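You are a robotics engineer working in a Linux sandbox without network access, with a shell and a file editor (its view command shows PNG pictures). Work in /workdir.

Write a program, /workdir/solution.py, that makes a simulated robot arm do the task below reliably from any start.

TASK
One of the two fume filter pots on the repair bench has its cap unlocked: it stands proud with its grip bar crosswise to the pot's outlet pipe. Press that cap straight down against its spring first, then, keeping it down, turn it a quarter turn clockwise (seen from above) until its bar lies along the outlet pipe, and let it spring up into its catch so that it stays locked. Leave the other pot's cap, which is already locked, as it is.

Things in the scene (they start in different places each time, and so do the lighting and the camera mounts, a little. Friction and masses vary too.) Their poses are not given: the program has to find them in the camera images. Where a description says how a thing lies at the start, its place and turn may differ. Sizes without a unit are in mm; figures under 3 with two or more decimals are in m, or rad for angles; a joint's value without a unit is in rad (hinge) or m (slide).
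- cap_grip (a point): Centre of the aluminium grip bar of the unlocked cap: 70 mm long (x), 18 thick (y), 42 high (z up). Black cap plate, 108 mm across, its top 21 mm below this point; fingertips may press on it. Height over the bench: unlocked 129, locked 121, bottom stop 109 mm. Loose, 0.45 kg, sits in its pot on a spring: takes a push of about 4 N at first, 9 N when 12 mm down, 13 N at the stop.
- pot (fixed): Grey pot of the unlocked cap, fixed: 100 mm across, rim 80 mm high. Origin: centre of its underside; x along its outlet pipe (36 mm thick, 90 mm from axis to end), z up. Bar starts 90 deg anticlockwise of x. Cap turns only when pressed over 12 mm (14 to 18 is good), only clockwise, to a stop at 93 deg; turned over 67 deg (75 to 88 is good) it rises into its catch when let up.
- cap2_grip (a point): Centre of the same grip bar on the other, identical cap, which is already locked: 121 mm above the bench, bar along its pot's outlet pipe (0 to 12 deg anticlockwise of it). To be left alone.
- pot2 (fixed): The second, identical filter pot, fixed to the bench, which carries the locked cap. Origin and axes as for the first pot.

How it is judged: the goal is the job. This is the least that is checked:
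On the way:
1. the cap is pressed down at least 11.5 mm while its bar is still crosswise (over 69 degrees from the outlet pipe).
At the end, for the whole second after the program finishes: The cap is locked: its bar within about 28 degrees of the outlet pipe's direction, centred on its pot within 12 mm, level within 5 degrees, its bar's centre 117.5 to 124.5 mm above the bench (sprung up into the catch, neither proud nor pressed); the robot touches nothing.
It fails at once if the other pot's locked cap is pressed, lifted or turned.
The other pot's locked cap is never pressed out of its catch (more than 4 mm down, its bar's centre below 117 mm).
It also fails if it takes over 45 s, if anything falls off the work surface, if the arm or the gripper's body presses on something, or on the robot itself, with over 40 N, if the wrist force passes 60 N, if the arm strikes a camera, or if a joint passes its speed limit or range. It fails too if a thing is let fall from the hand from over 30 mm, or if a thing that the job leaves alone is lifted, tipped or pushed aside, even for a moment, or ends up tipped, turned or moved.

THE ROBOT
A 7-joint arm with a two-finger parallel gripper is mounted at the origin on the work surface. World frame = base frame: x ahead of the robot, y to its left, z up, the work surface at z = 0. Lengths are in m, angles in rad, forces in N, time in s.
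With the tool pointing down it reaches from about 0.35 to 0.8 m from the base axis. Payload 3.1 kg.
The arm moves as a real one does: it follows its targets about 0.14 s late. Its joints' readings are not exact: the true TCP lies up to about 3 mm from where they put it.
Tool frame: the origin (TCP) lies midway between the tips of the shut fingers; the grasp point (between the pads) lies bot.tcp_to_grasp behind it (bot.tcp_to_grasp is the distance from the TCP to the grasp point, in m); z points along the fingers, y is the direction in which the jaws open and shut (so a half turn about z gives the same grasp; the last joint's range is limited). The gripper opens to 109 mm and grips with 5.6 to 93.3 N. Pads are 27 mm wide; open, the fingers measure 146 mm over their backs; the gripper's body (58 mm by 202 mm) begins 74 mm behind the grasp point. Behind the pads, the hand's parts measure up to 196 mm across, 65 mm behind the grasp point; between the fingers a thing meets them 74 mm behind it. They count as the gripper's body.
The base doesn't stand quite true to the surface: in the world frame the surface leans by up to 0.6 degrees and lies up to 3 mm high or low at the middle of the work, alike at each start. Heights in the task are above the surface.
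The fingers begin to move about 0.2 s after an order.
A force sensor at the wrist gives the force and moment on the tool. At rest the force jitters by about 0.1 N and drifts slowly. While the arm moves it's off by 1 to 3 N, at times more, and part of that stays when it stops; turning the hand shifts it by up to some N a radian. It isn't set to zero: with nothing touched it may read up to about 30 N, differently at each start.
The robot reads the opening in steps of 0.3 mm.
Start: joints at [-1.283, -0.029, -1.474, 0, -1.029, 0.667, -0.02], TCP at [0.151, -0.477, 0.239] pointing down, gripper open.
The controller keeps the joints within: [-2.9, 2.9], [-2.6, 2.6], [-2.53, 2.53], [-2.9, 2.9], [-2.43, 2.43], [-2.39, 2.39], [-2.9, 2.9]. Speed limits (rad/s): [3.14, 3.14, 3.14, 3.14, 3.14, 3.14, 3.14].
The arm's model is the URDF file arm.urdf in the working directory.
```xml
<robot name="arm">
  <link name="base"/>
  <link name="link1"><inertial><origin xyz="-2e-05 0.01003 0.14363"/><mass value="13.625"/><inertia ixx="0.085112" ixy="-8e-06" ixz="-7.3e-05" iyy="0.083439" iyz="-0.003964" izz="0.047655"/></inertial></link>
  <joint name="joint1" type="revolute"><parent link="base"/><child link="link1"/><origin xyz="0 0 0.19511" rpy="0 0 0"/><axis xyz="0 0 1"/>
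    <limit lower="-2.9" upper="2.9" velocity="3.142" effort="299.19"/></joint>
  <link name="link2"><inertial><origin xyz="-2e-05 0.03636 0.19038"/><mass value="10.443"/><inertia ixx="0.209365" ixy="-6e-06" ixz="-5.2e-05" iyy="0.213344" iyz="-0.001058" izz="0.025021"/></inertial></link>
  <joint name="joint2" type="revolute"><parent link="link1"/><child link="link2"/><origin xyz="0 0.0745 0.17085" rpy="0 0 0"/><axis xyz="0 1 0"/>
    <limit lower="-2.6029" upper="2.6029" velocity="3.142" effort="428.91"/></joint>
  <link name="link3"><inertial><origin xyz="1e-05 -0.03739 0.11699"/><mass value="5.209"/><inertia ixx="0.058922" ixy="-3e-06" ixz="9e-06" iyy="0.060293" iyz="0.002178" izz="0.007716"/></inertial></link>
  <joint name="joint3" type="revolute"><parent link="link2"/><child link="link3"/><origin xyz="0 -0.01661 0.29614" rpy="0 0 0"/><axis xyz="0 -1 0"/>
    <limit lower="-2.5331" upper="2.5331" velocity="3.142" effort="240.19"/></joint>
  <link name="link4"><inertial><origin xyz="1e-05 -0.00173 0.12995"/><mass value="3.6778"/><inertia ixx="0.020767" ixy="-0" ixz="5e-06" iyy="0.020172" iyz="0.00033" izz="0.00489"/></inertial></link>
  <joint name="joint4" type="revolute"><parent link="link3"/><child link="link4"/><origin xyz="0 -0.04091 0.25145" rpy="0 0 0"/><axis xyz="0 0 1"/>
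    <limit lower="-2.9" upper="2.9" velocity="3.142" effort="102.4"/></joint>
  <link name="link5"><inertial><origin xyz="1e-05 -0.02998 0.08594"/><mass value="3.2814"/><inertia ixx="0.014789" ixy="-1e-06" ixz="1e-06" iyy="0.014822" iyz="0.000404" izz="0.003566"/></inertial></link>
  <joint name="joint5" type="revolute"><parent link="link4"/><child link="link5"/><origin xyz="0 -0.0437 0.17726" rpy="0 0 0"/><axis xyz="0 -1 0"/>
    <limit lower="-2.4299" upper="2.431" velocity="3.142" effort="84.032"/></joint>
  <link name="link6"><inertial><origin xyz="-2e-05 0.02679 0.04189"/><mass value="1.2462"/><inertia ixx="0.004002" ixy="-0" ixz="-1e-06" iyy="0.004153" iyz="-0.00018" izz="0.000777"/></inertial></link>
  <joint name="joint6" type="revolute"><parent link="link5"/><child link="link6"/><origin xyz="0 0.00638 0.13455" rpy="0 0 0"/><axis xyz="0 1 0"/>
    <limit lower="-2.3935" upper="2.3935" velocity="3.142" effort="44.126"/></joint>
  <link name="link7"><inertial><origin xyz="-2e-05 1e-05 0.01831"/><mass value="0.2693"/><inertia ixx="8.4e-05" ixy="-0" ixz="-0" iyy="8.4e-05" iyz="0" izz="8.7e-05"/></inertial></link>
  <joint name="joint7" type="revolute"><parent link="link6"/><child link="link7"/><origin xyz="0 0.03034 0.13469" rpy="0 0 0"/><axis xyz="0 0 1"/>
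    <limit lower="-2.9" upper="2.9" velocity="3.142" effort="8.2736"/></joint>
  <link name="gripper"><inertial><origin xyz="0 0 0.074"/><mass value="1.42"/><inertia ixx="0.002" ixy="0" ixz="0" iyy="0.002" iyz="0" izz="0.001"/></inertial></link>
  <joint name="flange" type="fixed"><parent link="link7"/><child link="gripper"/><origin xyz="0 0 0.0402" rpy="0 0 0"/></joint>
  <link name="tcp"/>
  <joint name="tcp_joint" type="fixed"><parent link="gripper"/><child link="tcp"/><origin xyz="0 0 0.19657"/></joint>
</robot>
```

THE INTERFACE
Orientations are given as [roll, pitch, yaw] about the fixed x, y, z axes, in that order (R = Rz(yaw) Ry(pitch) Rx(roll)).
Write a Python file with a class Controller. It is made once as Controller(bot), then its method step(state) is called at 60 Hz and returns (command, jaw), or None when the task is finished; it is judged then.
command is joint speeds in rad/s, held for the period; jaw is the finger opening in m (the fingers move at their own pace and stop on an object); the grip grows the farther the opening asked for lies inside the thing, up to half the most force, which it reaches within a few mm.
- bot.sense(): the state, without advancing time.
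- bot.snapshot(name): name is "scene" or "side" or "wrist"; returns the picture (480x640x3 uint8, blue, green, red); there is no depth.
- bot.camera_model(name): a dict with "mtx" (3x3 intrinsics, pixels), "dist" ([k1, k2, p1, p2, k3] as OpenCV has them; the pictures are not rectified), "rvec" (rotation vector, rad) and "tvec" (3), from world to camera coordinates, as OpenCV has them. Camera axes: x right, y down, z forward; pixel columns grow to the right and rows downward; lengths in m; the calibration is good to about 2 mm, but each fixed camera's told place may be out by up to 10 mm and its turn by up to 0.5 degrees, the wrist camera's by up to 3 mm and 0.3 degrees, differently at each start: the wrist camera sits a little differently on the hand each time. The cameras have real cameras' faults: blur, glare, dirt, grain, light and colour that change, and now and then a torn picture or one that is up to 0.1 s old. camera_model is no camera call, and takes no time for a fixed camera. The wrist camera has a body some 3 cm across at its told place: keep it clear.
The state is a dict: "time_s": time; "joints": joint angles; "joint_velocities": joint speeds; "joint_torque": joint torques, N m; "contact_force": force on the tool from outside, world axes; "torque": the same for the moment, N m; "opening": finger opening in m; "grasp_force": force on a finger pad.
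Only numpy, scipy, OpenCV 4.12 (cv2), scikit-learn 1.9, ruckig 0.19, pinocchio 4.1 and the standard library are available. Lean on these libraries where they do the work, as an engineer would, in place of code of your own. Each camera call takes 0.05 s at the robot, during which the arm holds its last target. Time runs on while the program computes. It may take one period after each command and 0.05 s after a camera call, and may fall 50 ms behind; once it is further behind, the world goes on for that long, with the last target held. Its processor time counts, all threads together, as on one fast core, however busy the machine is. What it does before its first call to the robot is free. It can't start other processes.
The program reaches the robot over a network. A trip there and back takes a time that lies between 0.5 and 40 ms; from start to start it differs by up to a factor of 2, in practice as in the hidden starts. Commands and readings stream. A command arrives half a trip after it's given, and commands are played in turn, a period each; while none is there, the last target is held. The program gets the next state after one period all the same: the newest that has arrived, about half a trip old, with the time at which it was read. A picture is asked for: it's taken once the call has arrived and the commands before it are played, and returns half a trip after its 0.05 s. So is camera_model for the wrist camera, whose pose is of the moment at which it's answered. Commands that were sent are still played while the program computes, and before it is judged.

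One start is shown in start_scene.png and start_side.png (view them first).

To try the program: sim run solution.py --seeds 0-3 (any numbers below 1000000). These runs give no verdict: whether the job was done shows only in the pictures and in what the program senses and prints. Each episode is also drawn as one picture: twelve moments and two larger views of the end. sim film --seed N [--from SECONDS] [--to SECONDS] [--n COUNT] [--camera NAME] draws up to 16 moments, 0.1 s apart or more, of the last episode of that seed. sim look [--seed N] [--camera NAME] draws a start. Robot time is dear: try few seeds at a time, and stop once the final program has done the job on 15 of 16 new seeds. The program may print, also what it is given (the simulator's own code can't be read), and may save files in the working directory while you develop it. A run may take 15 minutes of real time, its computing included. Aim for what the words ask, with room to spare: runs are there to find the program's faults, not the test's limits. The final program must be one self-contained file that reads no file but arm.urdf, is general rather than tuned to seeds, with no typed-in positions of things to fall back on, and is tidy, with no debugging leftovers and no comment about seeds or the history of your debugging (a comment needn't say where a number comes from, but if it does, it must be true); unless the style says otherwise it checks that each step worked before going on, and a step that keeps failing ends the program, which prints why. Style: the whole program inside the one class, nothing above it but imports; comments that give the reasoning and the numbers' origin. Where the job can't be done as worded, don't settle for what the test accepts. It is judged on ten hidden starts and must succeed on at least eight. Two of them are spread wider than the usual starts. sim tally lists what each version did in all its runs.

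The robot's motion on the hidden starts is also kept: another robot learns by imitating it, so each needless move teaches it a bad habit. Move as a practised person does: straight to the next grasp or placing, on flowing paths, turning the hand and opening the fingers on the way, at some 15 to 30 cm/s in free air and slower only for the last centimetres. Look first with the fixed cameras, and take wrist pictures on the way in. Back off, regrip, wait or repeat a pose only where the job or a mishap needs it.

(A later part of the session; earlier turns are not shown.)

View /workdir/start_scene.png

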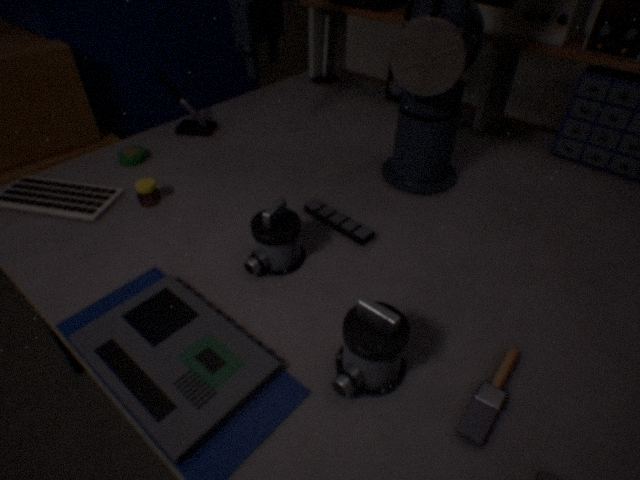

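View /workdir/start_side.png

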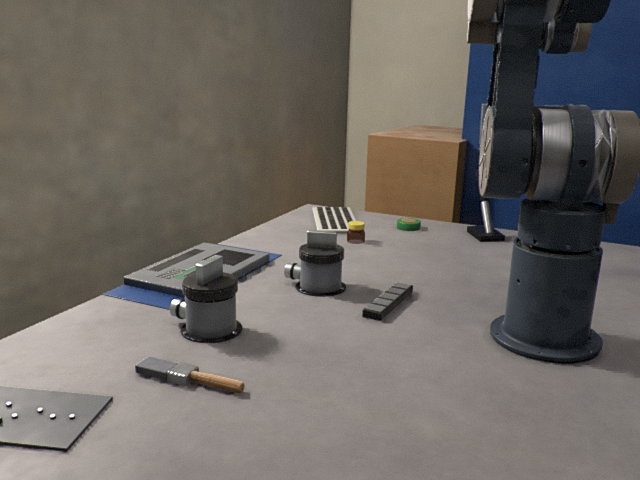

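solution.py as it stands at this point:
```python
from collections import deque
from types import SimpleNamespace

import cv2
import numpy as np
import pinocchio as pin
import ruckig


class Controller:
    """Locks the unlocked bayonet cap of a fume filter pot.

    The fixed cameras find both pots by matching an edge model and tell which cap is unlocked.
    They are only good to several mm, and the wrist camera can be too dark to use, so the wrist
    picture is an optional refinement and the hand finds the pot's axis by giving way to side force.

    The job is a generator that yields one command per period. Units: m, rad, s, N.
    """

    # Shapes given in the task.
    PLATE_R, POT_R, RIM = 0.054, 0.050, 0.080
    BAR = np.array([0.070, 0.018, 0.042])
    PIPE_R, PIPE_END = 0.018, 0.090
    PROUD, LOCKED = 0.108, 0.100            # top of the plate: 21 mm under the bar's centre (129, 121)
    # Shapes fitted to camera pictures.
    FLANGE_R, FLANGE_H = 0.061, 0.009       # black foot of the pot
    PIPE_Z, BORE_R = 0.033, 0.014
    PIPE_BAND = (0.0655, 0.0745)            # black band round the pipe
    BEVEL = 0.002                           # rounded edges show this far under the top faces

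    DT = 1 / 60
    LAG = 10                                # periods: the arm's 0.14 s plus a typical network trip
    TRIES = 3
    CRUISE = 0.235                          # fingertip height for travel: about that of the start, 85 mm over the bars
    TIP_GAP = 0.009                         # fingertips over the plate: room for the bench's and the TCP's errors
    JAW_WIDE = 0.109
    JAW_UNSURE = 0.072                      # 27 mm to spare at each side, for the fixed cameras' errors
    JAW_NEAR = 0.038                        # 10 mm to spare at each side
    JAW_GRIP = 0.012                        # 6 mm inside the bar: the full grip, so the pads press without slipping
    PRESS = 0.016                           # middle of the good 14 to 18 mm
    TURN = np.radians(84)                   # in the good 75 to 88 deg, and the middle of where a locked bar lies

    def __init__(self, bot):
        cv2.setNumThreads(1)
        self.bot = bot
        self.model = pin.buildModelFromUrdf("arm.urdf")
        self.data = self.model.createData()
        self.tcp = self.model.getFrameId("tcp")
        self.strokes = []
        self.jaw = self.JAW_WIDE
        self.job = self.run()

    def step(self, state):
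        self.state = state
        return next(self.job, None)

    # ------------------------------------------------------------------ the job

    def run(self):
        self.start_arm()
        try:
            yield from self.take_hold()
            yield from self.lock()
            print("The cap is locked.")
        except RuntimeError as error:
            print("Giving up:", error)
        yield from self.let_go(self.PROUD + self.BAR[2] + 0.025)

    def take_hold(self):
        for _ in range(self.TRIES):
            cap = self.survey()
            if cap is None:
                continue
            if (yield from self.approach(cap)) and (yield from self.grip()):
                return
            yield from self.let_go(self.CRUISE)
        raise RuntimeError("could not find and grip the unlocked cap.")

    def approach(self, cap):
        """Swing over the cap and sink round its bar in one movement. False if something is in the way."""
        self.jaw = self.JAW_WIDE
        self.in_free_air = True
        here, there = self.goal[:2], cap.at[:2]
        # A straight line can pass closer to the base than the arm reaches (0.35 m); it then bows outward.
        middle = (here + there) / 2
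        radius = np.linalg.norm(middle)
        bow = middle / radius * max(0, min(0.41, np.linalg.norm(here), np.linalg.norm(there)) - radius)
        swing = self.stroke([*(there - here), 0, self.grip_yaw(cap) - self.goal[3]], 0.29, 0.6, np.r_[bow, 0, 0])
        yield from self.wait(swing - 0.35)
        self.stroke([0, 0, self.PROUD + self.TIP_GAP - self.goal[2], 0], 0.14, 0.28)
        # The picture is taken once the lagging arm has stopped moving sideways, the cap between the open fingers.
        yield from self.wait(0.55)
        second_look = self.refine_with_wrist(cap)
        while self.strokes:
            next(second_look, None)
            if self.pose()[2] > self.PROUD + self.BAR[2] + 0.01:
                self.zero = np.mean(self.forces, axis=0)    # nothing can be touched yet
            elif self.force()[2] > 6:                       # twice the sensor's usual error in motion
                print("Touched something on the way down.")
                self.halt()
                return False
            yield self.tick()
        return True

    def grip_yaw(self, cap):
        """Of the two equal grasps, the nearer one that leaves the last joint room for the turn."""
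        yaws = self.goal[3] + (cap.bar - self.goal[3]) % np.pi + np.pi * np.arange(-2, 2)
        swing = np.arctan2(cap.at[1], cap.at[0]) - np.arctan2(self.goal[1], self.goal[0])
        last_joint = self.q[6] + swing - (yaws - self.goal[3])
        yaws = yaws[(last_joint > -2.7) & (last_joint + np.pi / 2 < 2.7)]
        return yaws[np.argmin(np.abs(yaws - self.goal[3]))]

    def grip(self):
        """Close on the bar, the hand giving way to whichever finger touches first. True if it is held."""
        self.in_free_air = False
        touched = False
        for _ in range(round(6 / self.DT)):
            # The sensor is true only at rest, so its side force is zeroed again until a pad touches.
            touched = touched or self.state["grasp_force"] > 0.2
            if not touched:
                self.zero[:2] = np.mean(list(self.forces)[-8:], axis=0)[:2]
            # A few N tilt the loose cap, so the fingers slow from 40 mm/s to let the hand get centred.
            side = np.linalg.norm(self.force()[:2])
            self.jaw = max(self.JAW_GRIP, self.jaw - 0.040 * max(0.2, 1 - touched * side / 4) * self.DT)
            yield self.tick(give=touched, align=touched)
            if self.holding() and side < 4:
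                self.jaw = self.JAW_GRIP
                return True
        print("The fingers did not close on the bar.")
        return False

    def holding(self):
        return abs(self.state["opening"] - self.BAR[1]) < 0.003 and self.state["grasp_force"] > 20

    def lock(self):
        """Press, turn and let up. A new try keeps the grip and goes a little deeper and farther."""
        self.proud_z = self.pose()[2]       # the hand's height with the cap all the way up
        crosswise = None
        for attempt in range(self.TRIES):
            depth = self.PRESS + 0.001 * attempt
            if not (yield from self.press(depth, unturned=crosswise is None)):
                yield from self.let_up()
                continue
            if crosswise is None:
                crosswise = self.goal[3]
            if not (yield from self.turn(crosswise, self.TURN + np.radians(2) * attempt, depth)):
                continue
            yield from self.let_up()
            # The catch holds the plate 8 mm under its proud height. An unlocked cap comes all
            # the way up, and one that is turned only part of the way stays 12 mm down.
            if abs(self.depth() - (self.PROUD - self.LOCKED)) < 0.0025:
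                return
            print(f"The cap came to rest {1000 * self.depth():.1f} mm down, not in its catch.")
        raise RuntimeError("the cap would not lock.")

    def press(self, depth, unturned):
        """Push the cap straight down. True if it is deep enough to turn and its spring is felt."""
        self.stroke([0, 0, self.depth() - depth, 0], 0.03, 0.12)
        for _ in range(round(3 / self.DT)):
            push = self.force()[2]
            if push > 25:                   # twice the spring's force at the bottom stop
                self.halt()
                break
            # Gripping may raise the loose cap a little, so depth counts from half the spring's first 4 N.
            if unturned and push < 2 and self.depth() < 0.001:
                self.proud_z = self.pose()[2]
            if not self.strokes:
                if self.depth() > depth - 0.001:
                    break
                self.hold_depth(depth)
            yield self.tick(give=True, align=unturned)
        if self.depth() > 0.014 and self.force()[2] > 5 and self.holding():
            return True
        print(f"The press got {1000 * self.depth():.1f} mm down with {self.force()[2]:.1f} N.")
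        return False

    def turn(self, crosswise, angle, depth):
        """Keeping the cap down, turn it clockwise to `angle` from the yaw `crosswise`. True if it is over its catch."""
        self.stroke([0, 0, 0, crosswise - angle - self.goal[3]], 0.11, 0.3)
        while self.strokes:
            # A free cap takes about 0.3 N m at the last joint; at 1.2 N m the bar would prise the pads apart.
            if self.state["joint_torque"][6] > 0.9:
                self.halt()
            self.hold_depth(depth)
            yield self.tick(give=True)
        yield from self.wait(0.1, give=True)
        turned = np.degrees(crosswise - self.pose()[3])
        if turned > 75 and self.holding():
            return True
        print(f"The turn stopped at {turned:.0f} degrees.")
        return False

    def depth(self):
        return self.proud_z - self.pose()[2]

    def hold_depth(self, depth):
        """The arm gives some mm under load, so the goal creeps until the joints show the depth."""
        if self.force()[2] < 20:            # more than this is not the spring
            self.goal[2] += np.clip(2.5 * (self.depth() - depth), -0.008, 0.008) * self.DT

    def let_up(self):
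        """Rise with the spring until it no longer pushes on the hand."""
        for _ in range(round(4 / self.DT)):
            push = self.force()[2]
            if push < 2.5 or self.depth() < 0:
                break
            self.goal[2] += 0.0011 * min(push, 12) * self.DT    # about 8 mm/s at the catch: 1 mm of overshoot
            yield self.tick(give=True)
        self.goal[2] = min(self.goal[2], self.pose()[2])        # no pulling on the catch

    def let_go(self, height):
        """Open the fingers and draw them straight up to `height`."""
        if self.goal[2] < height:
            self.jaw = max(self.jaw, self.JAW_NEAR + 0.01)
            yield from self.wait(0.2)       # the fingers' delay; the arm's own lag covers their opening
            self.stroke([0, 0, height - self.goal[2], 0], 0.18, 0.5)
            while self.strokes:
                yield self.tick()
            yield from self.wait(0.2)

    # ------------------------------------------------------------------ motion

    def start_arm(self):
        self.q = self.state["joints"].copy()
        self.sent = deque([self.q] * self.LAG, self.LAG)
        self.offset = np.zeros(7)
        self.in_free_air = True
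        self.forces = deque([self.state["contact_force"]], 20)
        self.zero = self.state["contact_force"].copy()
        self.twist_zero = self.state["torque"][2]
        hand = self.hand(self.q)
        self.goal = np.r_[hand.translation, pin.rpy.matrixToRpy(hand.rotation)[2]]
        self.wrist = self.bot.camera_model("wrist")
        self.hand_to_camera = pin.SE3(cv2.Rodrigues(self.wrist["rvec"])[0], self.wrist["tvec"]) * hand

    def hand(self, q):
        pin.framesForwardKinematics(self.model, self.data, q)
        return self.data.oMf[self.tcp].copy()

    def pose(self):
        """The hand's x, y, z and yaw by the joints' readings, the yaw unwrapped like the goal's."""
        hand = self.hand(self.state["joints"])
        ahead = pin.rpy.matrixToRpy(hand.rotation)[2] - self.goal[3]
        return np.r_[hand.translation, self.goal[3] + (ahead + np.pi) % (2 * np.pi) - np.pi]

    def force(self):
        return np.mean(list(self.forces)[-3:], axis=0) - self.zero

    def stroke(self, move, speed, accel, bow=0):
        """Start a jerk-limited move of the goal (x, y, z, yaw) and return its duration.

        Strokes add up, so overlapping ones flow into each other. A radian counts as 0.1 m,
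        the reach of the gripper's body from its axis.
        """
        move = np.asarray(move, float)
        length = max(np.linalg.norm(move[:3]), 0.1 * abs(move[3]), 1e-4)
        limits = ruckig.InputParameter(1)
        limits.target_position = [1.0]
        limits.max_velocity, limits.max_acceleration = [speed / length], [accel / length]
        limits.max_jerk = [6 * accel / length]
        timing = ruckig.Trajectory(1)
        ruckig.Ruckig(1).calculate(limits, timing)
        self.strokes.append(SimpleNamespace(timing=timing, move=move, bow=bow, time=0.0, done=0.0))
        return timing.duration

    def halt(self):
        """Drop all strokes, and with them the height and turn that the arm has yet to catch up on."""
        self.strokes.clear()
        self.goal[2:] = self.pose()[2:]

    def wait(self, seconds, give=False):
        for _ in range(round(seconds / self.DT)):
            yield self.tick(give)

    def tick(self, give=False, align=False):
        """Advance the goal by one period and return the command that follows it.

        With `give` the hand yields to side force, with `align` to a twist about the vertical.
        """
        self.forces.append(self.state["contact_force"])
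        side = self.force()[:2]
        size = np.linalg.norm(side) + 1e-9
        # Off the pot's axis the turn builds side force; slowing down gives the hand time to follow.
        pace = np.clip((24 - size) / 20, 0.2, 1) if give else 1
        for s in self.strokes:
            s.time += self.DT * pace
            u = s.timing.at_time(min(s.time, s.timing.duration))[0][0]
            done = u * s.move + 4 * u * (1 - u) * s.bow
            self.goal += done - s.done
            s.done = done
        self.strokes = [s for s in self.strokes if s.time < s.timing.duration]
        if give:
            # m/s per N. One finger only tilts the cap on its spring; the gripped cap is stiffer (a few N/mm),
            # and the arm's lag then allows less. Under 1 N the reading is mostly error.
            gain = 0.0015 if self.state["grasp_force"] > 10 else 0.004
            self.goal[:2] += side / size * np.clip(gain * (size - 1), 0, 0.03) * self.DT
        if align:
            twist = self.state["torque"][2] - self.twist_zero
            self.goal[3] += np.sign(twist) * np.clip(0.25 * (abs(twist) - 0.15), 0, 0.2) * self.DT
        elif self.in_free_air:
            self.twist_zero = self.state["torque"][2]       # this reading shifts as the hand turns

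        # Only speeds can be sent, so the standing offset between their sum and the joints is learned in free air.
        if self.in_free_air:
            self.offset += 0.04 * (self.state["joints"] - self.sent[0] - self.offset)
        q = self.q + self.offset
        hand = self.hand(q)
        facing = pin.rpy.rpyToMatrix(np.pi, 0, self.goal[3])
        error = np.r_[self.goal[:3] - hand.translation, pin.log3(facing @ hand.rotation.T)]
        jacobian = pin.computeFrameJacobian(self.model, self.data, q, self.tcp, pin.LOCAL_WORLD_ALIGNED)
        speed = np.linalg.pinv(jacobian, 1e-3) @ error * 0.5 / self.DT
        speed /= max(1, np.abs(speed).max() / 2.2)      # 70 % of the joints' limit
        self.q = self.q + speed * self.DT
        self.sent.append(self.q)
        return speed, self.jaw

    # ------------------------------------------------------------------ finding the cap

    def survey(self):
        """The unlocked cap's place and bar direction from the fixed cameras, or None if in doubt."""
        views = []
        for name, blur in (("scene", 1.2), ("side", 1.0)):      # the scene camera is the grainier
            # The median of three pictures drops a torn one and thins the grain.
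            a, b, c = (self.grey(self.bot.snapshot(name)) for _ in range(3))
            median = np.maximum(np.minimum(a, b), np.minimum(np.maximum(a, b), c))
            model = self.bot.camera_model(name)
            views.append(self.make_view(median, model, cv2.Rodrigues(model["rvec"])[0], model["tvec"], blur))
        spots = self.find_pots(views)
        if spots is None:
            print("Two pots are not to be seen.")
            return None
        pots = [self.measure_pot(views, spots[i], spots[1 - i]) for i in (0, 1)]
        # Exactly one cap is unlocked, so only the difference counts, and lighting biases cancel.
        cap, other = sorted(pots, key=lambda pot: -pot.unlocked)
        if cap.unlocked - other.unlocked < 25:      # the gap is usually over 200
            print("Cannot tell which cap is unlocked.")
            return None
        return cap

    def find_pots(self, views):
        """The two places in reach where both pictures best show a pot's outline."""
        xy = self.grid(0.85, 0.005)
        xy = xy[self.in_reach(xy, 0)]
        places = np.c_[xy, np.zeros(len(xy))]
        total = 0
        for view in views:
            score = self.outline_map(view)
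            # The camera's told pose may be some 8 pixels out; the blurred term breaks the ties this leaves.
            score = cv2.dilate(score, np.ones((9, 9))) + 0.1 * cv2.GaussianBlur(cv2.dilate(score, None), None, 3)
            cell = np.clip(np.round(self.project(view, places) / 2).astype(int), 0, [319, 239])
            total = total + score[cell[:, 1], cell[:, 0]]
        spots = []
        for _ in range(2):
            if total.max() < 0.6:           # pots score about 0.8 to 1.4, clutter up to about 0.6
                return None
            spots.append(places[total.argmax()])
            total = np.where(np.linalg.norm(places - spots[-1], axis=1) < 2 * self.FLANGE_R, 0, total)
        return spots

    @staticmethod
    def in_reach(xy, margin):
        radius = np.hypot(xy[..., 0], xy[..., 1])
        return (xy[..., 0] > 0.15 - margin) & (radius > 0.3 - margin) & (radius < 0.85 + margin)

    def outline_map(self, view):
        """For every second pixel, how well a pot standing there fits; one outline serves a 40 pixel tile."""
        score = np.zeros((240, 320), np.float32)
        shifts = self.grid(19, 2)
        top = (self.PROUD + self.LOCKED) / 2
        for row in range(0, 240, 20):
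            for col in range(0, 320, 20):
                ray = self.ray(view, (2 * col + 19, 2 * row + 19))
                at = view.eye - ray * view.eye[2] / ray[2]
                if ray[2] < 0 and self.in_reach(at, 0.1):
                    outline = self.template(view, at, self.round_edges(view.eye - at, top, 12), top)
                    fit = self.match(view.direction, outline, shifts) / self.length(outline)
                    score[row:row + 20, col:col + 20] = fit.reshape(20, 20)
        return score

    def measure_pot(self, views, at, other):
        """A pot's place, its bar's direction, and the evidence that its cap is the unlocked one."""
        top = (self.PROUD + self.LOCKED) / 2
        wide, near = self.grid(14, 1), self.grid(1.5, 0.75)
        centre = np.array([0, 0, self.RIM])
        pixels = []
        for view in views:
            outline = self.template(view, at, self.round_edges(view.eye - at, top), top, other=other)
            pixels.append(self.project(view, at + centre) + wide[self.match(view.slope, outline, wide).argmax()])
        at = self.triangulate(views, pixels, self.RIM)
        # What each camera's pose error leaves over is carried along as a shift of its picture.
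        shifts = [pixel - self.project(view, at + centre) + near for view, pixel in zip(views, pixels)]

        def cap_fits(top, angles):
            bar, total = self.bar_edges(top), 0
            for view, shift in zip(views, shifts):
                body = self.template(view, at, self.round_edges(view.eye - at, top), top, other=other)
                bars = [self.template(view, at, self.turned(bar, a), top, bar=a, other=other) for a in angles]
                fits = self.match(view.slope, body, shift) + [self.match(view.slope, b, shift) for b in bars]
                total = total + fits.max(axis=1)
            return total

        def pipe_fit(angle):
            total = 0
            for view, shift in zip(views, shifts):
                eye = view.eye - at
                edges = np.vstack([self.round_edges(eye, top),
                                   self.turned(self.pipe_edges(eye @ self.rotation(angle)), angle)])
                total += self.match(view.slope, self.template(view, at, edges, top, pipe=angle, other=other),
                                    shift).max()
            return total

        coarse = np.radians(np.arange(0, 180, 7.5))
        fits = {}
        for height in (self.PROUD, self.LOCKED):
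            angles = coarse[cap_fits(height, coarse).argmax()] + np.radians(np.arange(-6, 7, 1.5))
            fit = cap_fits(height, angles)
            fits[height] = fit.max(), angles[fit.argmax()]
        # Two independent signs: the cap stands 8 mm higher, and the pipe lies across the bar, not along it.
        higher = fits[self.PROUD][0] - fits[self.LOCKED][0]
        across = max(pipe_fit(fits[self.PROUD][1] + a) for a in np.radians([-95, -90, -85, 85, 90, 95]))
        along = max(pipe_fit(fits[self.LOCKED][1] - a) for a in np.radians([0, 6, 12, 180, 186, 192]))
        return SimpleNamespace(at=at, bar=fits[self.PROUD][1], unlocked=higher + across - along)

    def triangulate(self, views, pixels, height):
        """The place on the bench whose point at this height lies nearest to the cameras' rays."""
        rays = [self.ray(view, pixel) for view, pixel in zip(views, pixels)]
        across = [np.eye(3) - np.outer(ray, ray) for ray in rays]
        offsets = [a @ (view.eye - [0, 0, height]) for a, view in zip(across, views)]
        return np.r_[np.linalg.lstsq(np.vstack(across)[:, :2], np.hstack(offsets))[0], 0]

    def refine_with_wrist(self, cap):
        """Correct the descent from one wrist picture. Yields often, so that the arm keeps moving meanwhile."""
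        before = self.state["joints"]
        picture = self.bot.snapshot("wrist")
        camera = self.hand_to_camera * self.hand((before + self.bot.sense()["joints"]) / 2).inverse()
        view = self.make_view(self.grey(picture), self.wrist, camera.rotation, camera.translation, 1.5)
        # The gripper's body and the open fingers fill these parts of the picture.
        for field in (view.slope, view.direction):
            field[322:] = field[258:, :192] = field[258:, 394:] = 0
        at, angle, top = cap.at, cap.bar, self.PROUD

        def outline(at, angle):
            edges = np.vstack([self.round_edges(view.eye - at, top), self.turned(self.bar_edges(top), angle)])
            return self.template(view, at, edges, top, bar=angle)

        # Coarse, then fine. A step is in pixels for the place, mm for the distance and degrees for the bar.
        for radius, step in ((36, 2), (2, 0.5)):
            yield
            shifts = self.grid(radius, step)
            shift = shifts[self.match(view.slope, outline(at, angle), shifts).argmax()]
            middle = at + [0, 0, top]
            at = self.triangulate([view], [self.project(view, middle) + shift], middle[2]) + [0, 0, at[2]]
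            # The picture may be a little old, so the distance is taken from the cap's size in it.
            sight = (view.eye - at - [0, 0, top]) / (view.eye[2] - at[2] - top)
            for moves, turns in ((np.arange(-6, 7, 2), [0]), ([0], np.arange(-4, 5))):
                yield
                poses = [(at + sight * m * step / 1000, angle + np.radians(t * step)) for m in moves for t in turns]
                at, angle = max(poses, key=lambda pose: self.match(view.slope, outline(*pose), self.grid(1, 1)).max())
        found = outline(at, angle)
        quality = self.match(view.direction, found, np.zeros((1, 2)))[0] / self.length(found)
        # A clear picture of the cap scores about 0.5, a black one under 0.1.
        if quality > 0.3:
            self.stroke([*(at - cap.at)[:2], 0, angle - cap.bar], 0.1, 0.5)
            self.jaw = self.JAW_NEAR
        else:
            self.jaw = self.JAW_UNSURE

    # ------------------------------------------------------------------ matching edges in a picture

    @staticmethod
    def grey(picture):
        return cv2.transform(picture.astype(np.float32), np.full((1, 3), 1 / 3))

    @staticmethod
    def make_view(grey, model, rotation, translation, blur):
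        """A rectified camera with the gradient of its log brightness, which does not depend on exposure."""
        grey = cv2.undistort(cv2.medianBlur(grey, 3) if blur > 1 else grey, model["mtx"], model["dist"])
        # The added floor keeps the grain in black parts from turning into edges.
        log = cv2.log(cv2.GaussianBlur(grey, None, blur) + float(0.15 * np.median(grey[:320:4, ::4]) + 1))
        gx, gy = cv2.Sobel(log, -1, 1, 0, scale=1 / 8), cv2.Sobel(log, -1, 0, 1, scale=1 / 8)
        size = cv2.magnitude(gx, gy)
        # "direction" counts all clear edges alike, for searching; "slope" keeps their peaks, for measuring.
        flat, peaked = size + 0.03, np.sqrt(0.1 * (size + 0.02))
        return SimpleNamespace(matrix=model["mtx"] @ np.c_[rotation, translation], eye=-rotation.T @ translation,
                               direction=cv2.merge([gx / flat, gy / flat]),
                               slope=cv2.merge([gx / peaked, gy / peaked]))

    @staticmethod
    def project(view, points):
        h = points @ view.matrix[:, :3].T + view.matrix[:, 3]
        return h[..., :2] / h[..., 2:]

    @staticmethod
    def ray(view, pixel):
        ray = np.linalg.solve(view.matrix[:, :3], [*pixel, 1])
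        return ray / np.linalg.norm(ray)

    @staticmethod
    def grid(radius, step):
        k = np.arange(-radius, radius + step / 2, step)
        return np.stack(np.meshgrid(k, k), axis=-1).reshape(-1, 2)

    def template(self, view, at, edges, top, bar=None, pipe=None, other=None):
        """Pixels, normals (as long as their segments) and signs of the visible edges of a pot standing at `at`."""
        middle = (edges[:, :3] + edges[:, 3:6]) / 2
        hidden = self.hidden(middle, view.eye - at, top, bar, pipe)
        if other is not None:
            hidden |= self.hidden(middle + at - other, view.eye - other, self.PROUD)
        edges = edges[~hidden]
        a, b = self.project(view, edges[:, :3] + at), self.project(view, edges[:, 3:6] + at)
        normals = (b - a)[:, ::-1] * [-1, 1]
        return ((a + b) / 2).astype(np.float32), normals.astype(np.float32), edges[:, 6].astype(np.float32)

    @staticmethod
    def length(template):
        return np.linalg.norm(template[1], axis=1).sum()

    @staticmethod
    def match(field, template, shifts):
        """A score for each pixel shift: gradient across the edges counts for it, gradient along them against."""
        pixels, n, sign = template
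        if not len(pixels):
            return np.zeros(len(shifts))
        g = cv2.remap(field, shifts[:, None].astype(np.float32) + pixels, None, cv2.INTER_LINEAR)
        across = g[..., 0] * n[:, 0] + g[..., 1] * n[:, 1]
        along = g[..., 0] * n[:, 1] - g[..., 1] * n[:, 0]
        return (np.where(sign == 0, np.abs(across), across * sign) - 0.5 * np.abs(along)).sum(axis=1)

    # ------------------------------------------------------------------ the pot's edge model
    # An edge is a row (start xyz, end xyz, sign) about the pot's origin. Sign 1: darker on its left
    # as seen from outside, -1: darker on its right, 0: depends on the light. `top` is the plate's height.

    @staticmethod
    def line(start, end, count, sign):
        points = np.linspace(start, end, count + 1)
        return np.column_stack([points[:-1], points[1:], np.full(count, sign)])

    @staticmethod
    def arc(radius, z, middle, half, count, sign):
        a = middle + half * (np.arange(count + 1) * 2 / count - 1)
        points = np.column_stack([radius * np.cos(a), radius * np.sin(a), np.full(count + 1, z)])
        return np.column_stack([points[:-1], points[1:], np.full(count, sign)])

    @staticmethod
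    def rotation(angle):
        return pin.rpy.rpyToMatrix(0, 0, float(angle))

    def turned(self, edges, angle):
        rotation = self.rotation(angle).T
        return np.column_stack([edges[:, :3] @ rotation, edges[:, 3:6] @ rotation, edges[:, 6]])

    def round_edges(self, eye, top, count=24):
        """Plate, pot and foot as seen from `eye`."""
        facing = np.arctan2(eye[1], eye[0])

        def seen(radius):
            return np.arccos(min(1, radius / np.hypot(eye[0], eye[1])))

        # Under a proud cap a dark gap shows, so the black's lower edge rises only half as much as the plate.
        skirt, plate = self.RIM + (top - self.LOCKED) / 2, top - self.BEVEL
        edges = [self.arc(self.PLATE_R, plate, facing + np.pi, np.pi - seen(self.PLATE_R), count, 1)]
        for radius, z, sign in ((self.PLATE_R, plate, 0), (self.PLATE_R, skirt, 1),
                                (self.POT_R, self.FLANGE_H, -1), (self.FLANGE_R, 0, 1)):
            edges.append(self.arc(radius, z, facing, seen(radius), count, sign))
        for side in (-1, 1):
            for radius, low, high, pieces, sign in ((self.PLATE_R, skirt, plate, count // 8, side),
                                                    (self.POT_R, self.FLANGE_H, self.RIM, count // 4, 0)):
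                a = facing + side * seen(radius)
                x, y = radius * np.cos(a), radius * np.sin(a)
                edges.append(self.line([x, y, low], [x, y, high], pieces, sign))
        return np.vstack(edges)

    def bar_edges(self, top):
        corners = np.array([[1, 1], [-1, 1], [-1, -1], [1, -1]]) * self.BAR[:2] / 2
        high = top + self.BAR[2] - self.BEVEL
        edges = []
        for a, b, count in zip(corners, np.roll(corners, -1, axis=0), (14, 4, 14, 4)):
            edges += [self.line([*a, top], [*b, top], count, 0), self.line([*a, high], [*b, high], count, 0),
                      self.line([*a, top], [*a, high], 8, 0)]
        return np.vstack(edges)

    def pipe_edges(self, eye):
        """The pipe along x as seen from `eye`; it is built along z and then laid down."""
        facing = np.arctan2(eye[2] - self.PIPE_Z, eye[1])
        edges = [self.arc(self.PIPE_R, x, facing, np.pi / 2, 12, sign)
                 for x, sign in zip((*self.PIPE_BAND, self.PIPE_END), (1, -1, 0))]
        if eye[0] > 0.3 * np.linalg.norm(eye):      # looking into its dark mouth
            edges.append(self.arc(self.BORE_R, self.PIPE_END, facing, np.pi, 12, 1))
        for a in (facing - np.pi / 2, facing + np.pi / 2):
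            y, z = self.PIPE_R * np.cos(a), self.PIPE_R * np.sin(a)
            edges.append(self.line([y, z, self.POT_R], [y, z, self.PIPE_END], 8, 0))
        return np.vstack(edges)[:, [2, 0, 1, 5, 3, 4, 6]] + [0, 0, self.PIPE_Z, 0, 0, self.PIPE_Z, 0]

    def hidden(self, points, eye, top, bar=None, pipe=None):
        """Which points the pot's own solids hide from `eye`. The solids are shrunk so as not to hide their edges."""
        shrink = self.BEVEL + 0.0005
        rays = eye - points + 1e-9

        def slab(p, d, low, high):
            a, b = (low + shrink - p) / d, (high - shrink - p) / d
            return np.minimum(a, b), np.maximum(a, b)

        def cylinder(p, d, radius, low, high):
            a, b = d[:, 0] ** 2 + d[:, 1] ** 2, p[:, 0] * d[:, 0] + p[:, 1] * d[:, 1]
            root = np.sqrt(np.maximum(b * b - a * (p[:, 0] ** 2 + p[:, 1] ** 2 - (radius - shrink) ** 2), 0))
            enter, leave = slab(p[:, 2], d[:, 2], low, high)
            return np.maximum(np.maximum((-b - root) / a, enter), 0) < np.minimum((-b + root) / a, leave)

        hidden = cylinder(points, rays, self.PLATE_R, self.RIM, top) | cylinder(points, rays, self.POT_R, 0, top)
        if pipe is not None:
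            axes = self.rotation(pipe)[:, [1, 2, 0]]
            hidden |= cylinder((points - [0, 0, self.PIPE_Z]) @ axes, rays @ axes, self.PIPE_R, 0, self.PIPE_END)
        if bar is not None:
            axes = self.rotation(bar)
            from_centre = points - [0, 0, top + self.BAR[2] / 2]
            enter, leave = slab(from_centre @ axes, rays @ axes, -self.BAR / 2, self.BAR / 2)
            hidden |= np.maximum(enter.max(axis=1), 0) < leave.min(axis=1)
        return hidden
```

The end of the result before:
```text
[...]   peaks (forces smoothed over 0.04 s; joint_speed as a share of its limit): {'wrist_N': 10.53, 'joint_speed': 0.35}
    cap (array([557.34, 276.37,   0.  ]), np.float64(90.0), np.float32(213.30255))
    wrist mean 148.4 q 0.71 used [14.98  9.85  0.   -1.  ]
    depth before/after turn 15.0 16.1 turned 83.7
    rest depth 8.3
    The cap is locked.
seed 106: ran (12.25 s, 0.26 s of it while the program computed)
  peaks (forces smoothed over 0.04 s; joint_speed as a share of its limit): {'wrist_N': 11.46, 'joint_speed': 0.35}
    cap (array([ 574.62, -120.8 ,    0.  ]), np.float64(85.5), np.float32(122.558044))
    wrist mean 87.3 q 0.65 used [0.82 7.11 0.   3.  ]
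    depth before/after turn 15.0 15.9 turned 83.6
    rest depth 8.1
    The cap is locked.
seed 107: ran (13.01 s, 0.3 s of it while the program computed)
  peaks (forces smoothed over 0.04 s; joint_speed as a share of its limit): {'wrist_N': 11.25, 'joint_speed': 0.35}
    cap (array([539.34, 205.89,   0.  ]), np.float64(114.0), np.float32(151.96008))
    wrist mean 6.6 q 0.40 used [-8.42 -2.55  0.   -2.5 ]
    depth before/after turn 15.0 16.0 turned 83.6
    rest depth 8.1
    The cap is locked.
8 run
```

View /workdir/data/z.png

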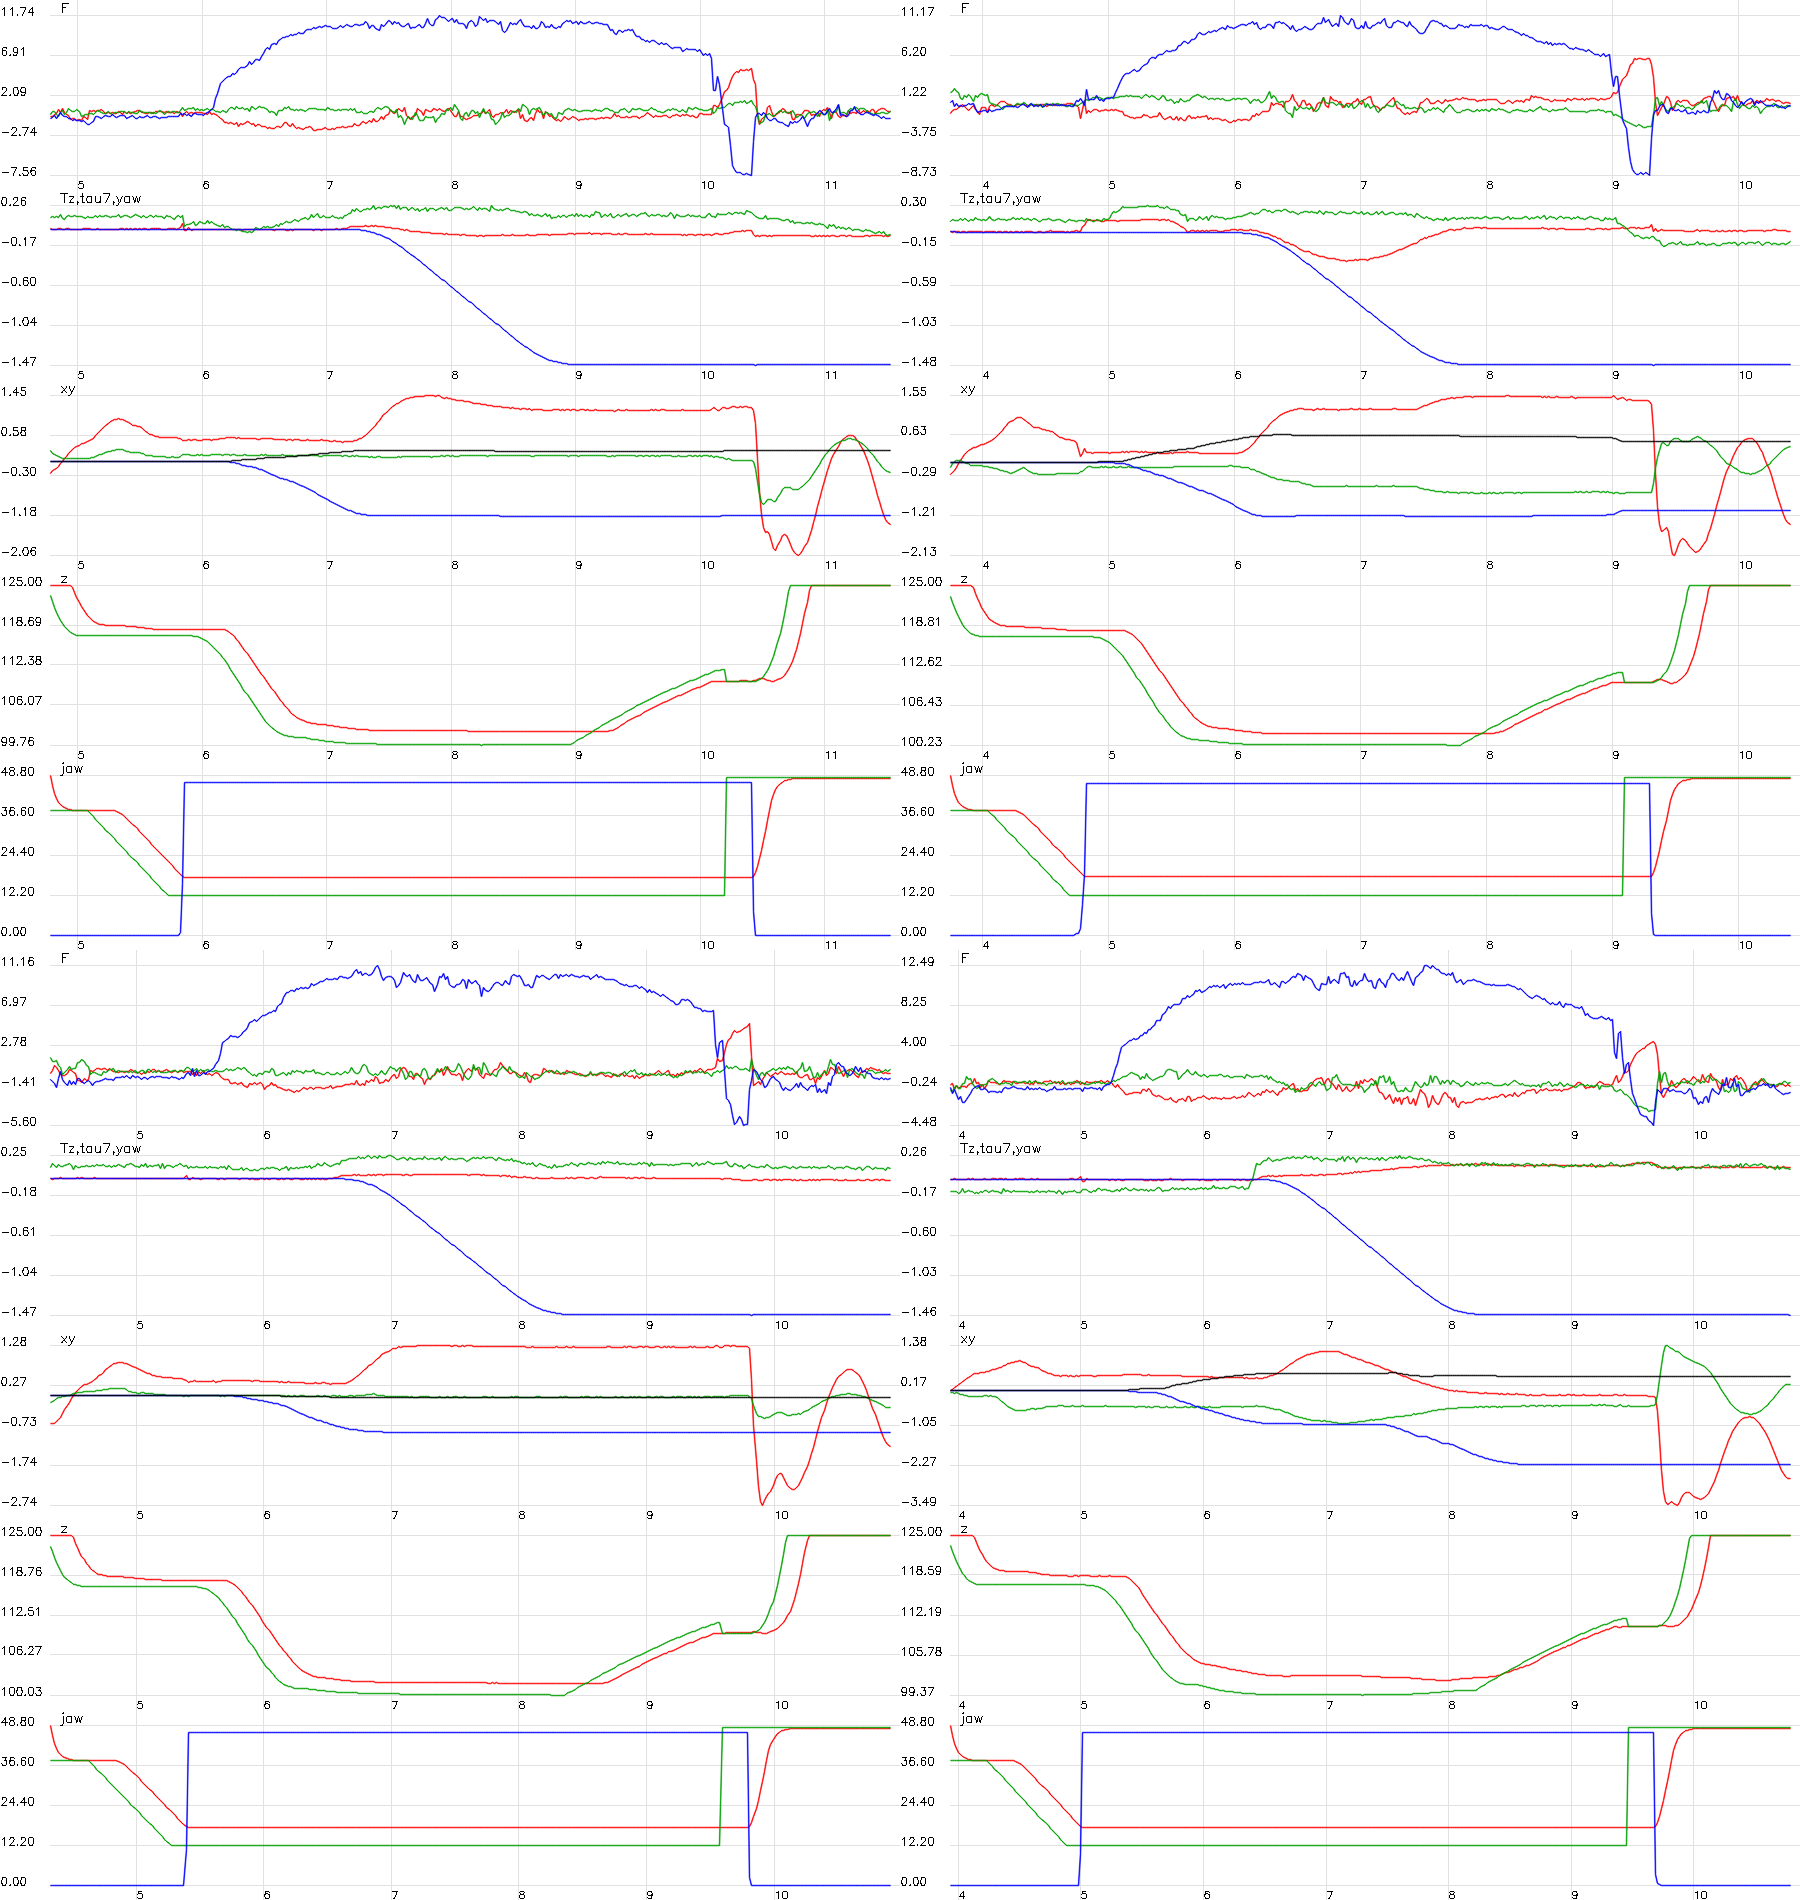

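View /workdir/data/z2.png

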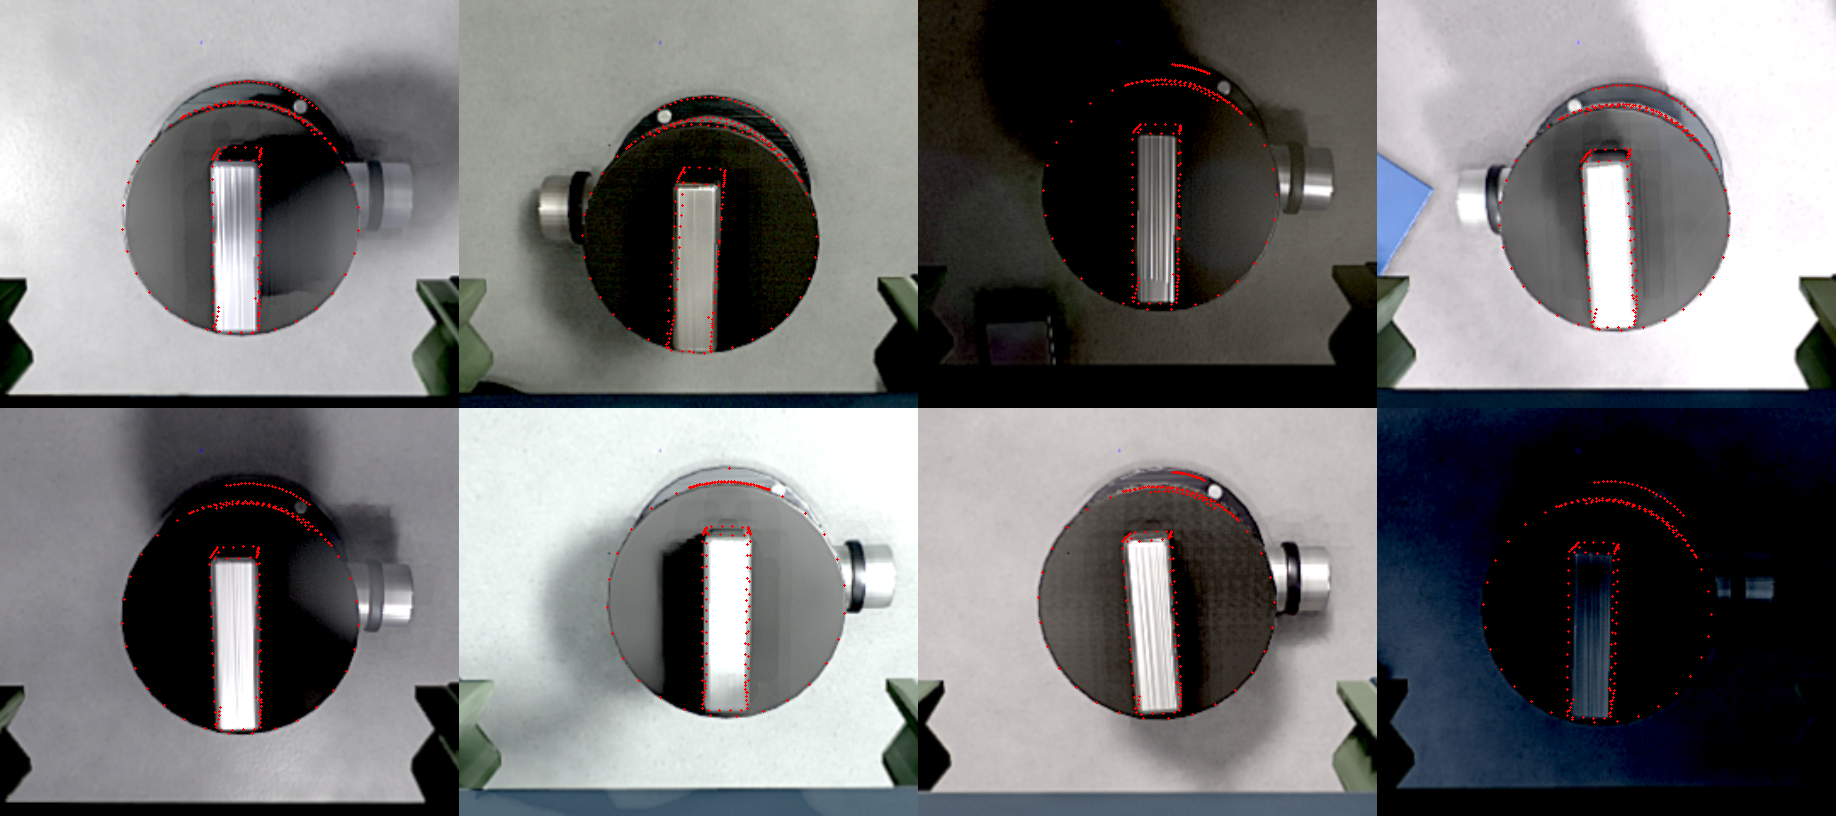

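```bash
cd /workdir; python - <<'E'
s=open('solution.py').read()
a=s.index("        for _ in range(round(4 / self.DT)):\n            push"); b=s.index("    def let_go(")
s=s[:a]+'''        self.stroke([0, 0, max(0, self.depth() - self.CATCH), 0], 0.025, 0.12)
        for _ in range(round(4 / self.DT)):
            if self.force()[2] < 3.5 or self.depth() < 0:       # half the spring's 7 N at the catch
                break
            if not self.strokes:
                self.goal[2] += 0.004 * self.DT     # slowly, or the lagging arm would pull on the catch
            yield self.tick(give=True)
        self.strokes.clear()

'''+s[b:]
s=s.replace('''            # The catch holds the plate 8 mm under its proud height. An unlocked cap comes all
            # the way up, and one that is turned only part of the way stays 12 mm down.
            if abs(self.depth() - (self.PROUD - self.LOCKED)) < 0.0025:''','''            # An unlocked cap comes all the way up, and one turned only part of the way stays 12 mm down.
            if abs(self.depth() - self.CATCH) < 0.0025:''')
s=s.replace('''    # Shapes fitted to''','''    CATCH = PROUD - LOCKED                  # how far down a locked cap rests
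    # Shapes fitted to''')
open('solution.py','w').write(s)
E
cat > dev/ik.py <<'E'
import sys,numpy as np,pickle,glob; sys.path.insert(0,'.')
from solution import Controller; from types import SimpleNamespace as N
np.set_printoptions(precision=2,suppress=True,linewidth=200)
d=pickle.load(open(sorted(glob.glob('data/p_*'))[0],'rb'))
lim=np.array([2.9,2.6,2.53,2.9,2.43,2.39,2.9])
class B:
    def camera_model(s,n): return d['wrist_m']
for r in (.34,.45,.7,.8):
  for th in (-45,0,50):
    w=[]
    for bar in range(0,180,20):
        c=Controller(B()); c.state=dict(d['st']); c.start_arm(); c.refine_with_wrist=lambda cap:iter(())
        Q=[];V=[];P=[]
        def gen():
            yield from c.approach(N(at=np.array([r*np.cos(np.radians(th)),r*np.sin(np.radians(th)),0]),bar=np.radians(bar)))
            c.stroke([0,0,-.016,-1.55],.11,.3); yield from c.wait(2.2)
        for v,j in gen():
            c.state['joints']=c.sent[1]; Q.append(c.q); V.append(v); P.append(c.goal.copy())
        Q=np.array(Q);P=np.array(P); w.append([*(lim-abs(Q).max(0)),-abs(np.array(V)).max(),np.hypot(*P[:,:2].T).min(),-abs(c.pose()-c.goal).max()*1e3,-np.linalg.norm(np.diff(P[:,:3],axis=0),axis=1).max()*60])
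    print(r,th,np.min(w,0))
E
python dev/ik.py
```

```text
0.34 -45 [  1.62   2.09   0.42   2.9    1.16   1.73   0.43  -2.15   0.34 -11.11  -0.29]
0.34 0 [  1.62   2.02   0.42   2.9    1.12   1.73   0.34  -1.2    0.32 -11.11  -0.29]
0.34 50 [  1.62   1.91   0.42   2.9    1.06   1.73   0.51  -1.26   0.28 -11.1   -0.38]
0.45 -45 [  1.62   2.43   0.71   2.9    1.33   1.73   0.42  -2.2    0.45 -11.11  -0.29]
0.45 0 [  1.62   2.3    0.71   2.9    1.27   1.73   0.33  -1.1    0.41 -11.11  -0.3 ]
0.45 50 [  1.62   2.27   0.71   2.9    1.25   1.73   0.51  -1.1    0.4  -11.1   -0.37]
0.7 -45 [  1.62   1.96   1.04   2.9    1.4    1.42   0.41  -1.59   0.5  -11.11  -0.29]
0.7 0 [  1.62   1.96   0.94   2.9    1.34   1.42   0.33  -1.1    0.46 -11.11  -0.29]
0.7 50 [  1.62   1.96   0.74   2.9    1.21   1.42   0.5   -1.1    0.37 -11.1   -0.34]
0.8 -45 [  1.62   1.58   1.04   2.9    1.4    1.04   0.41  -1.33   0.5  -11.11  -0.29]
0.8 0 [  1.62   1.58   0.98   2.9    1.36   1.04   0.32  -1.1    0.47 -11.11  -0.29]
0.8 50 [  1.62   1.58   0.69   2.9    1.17   1.04   0.5   -1.1    0.35 -11.1   -0.32]
```

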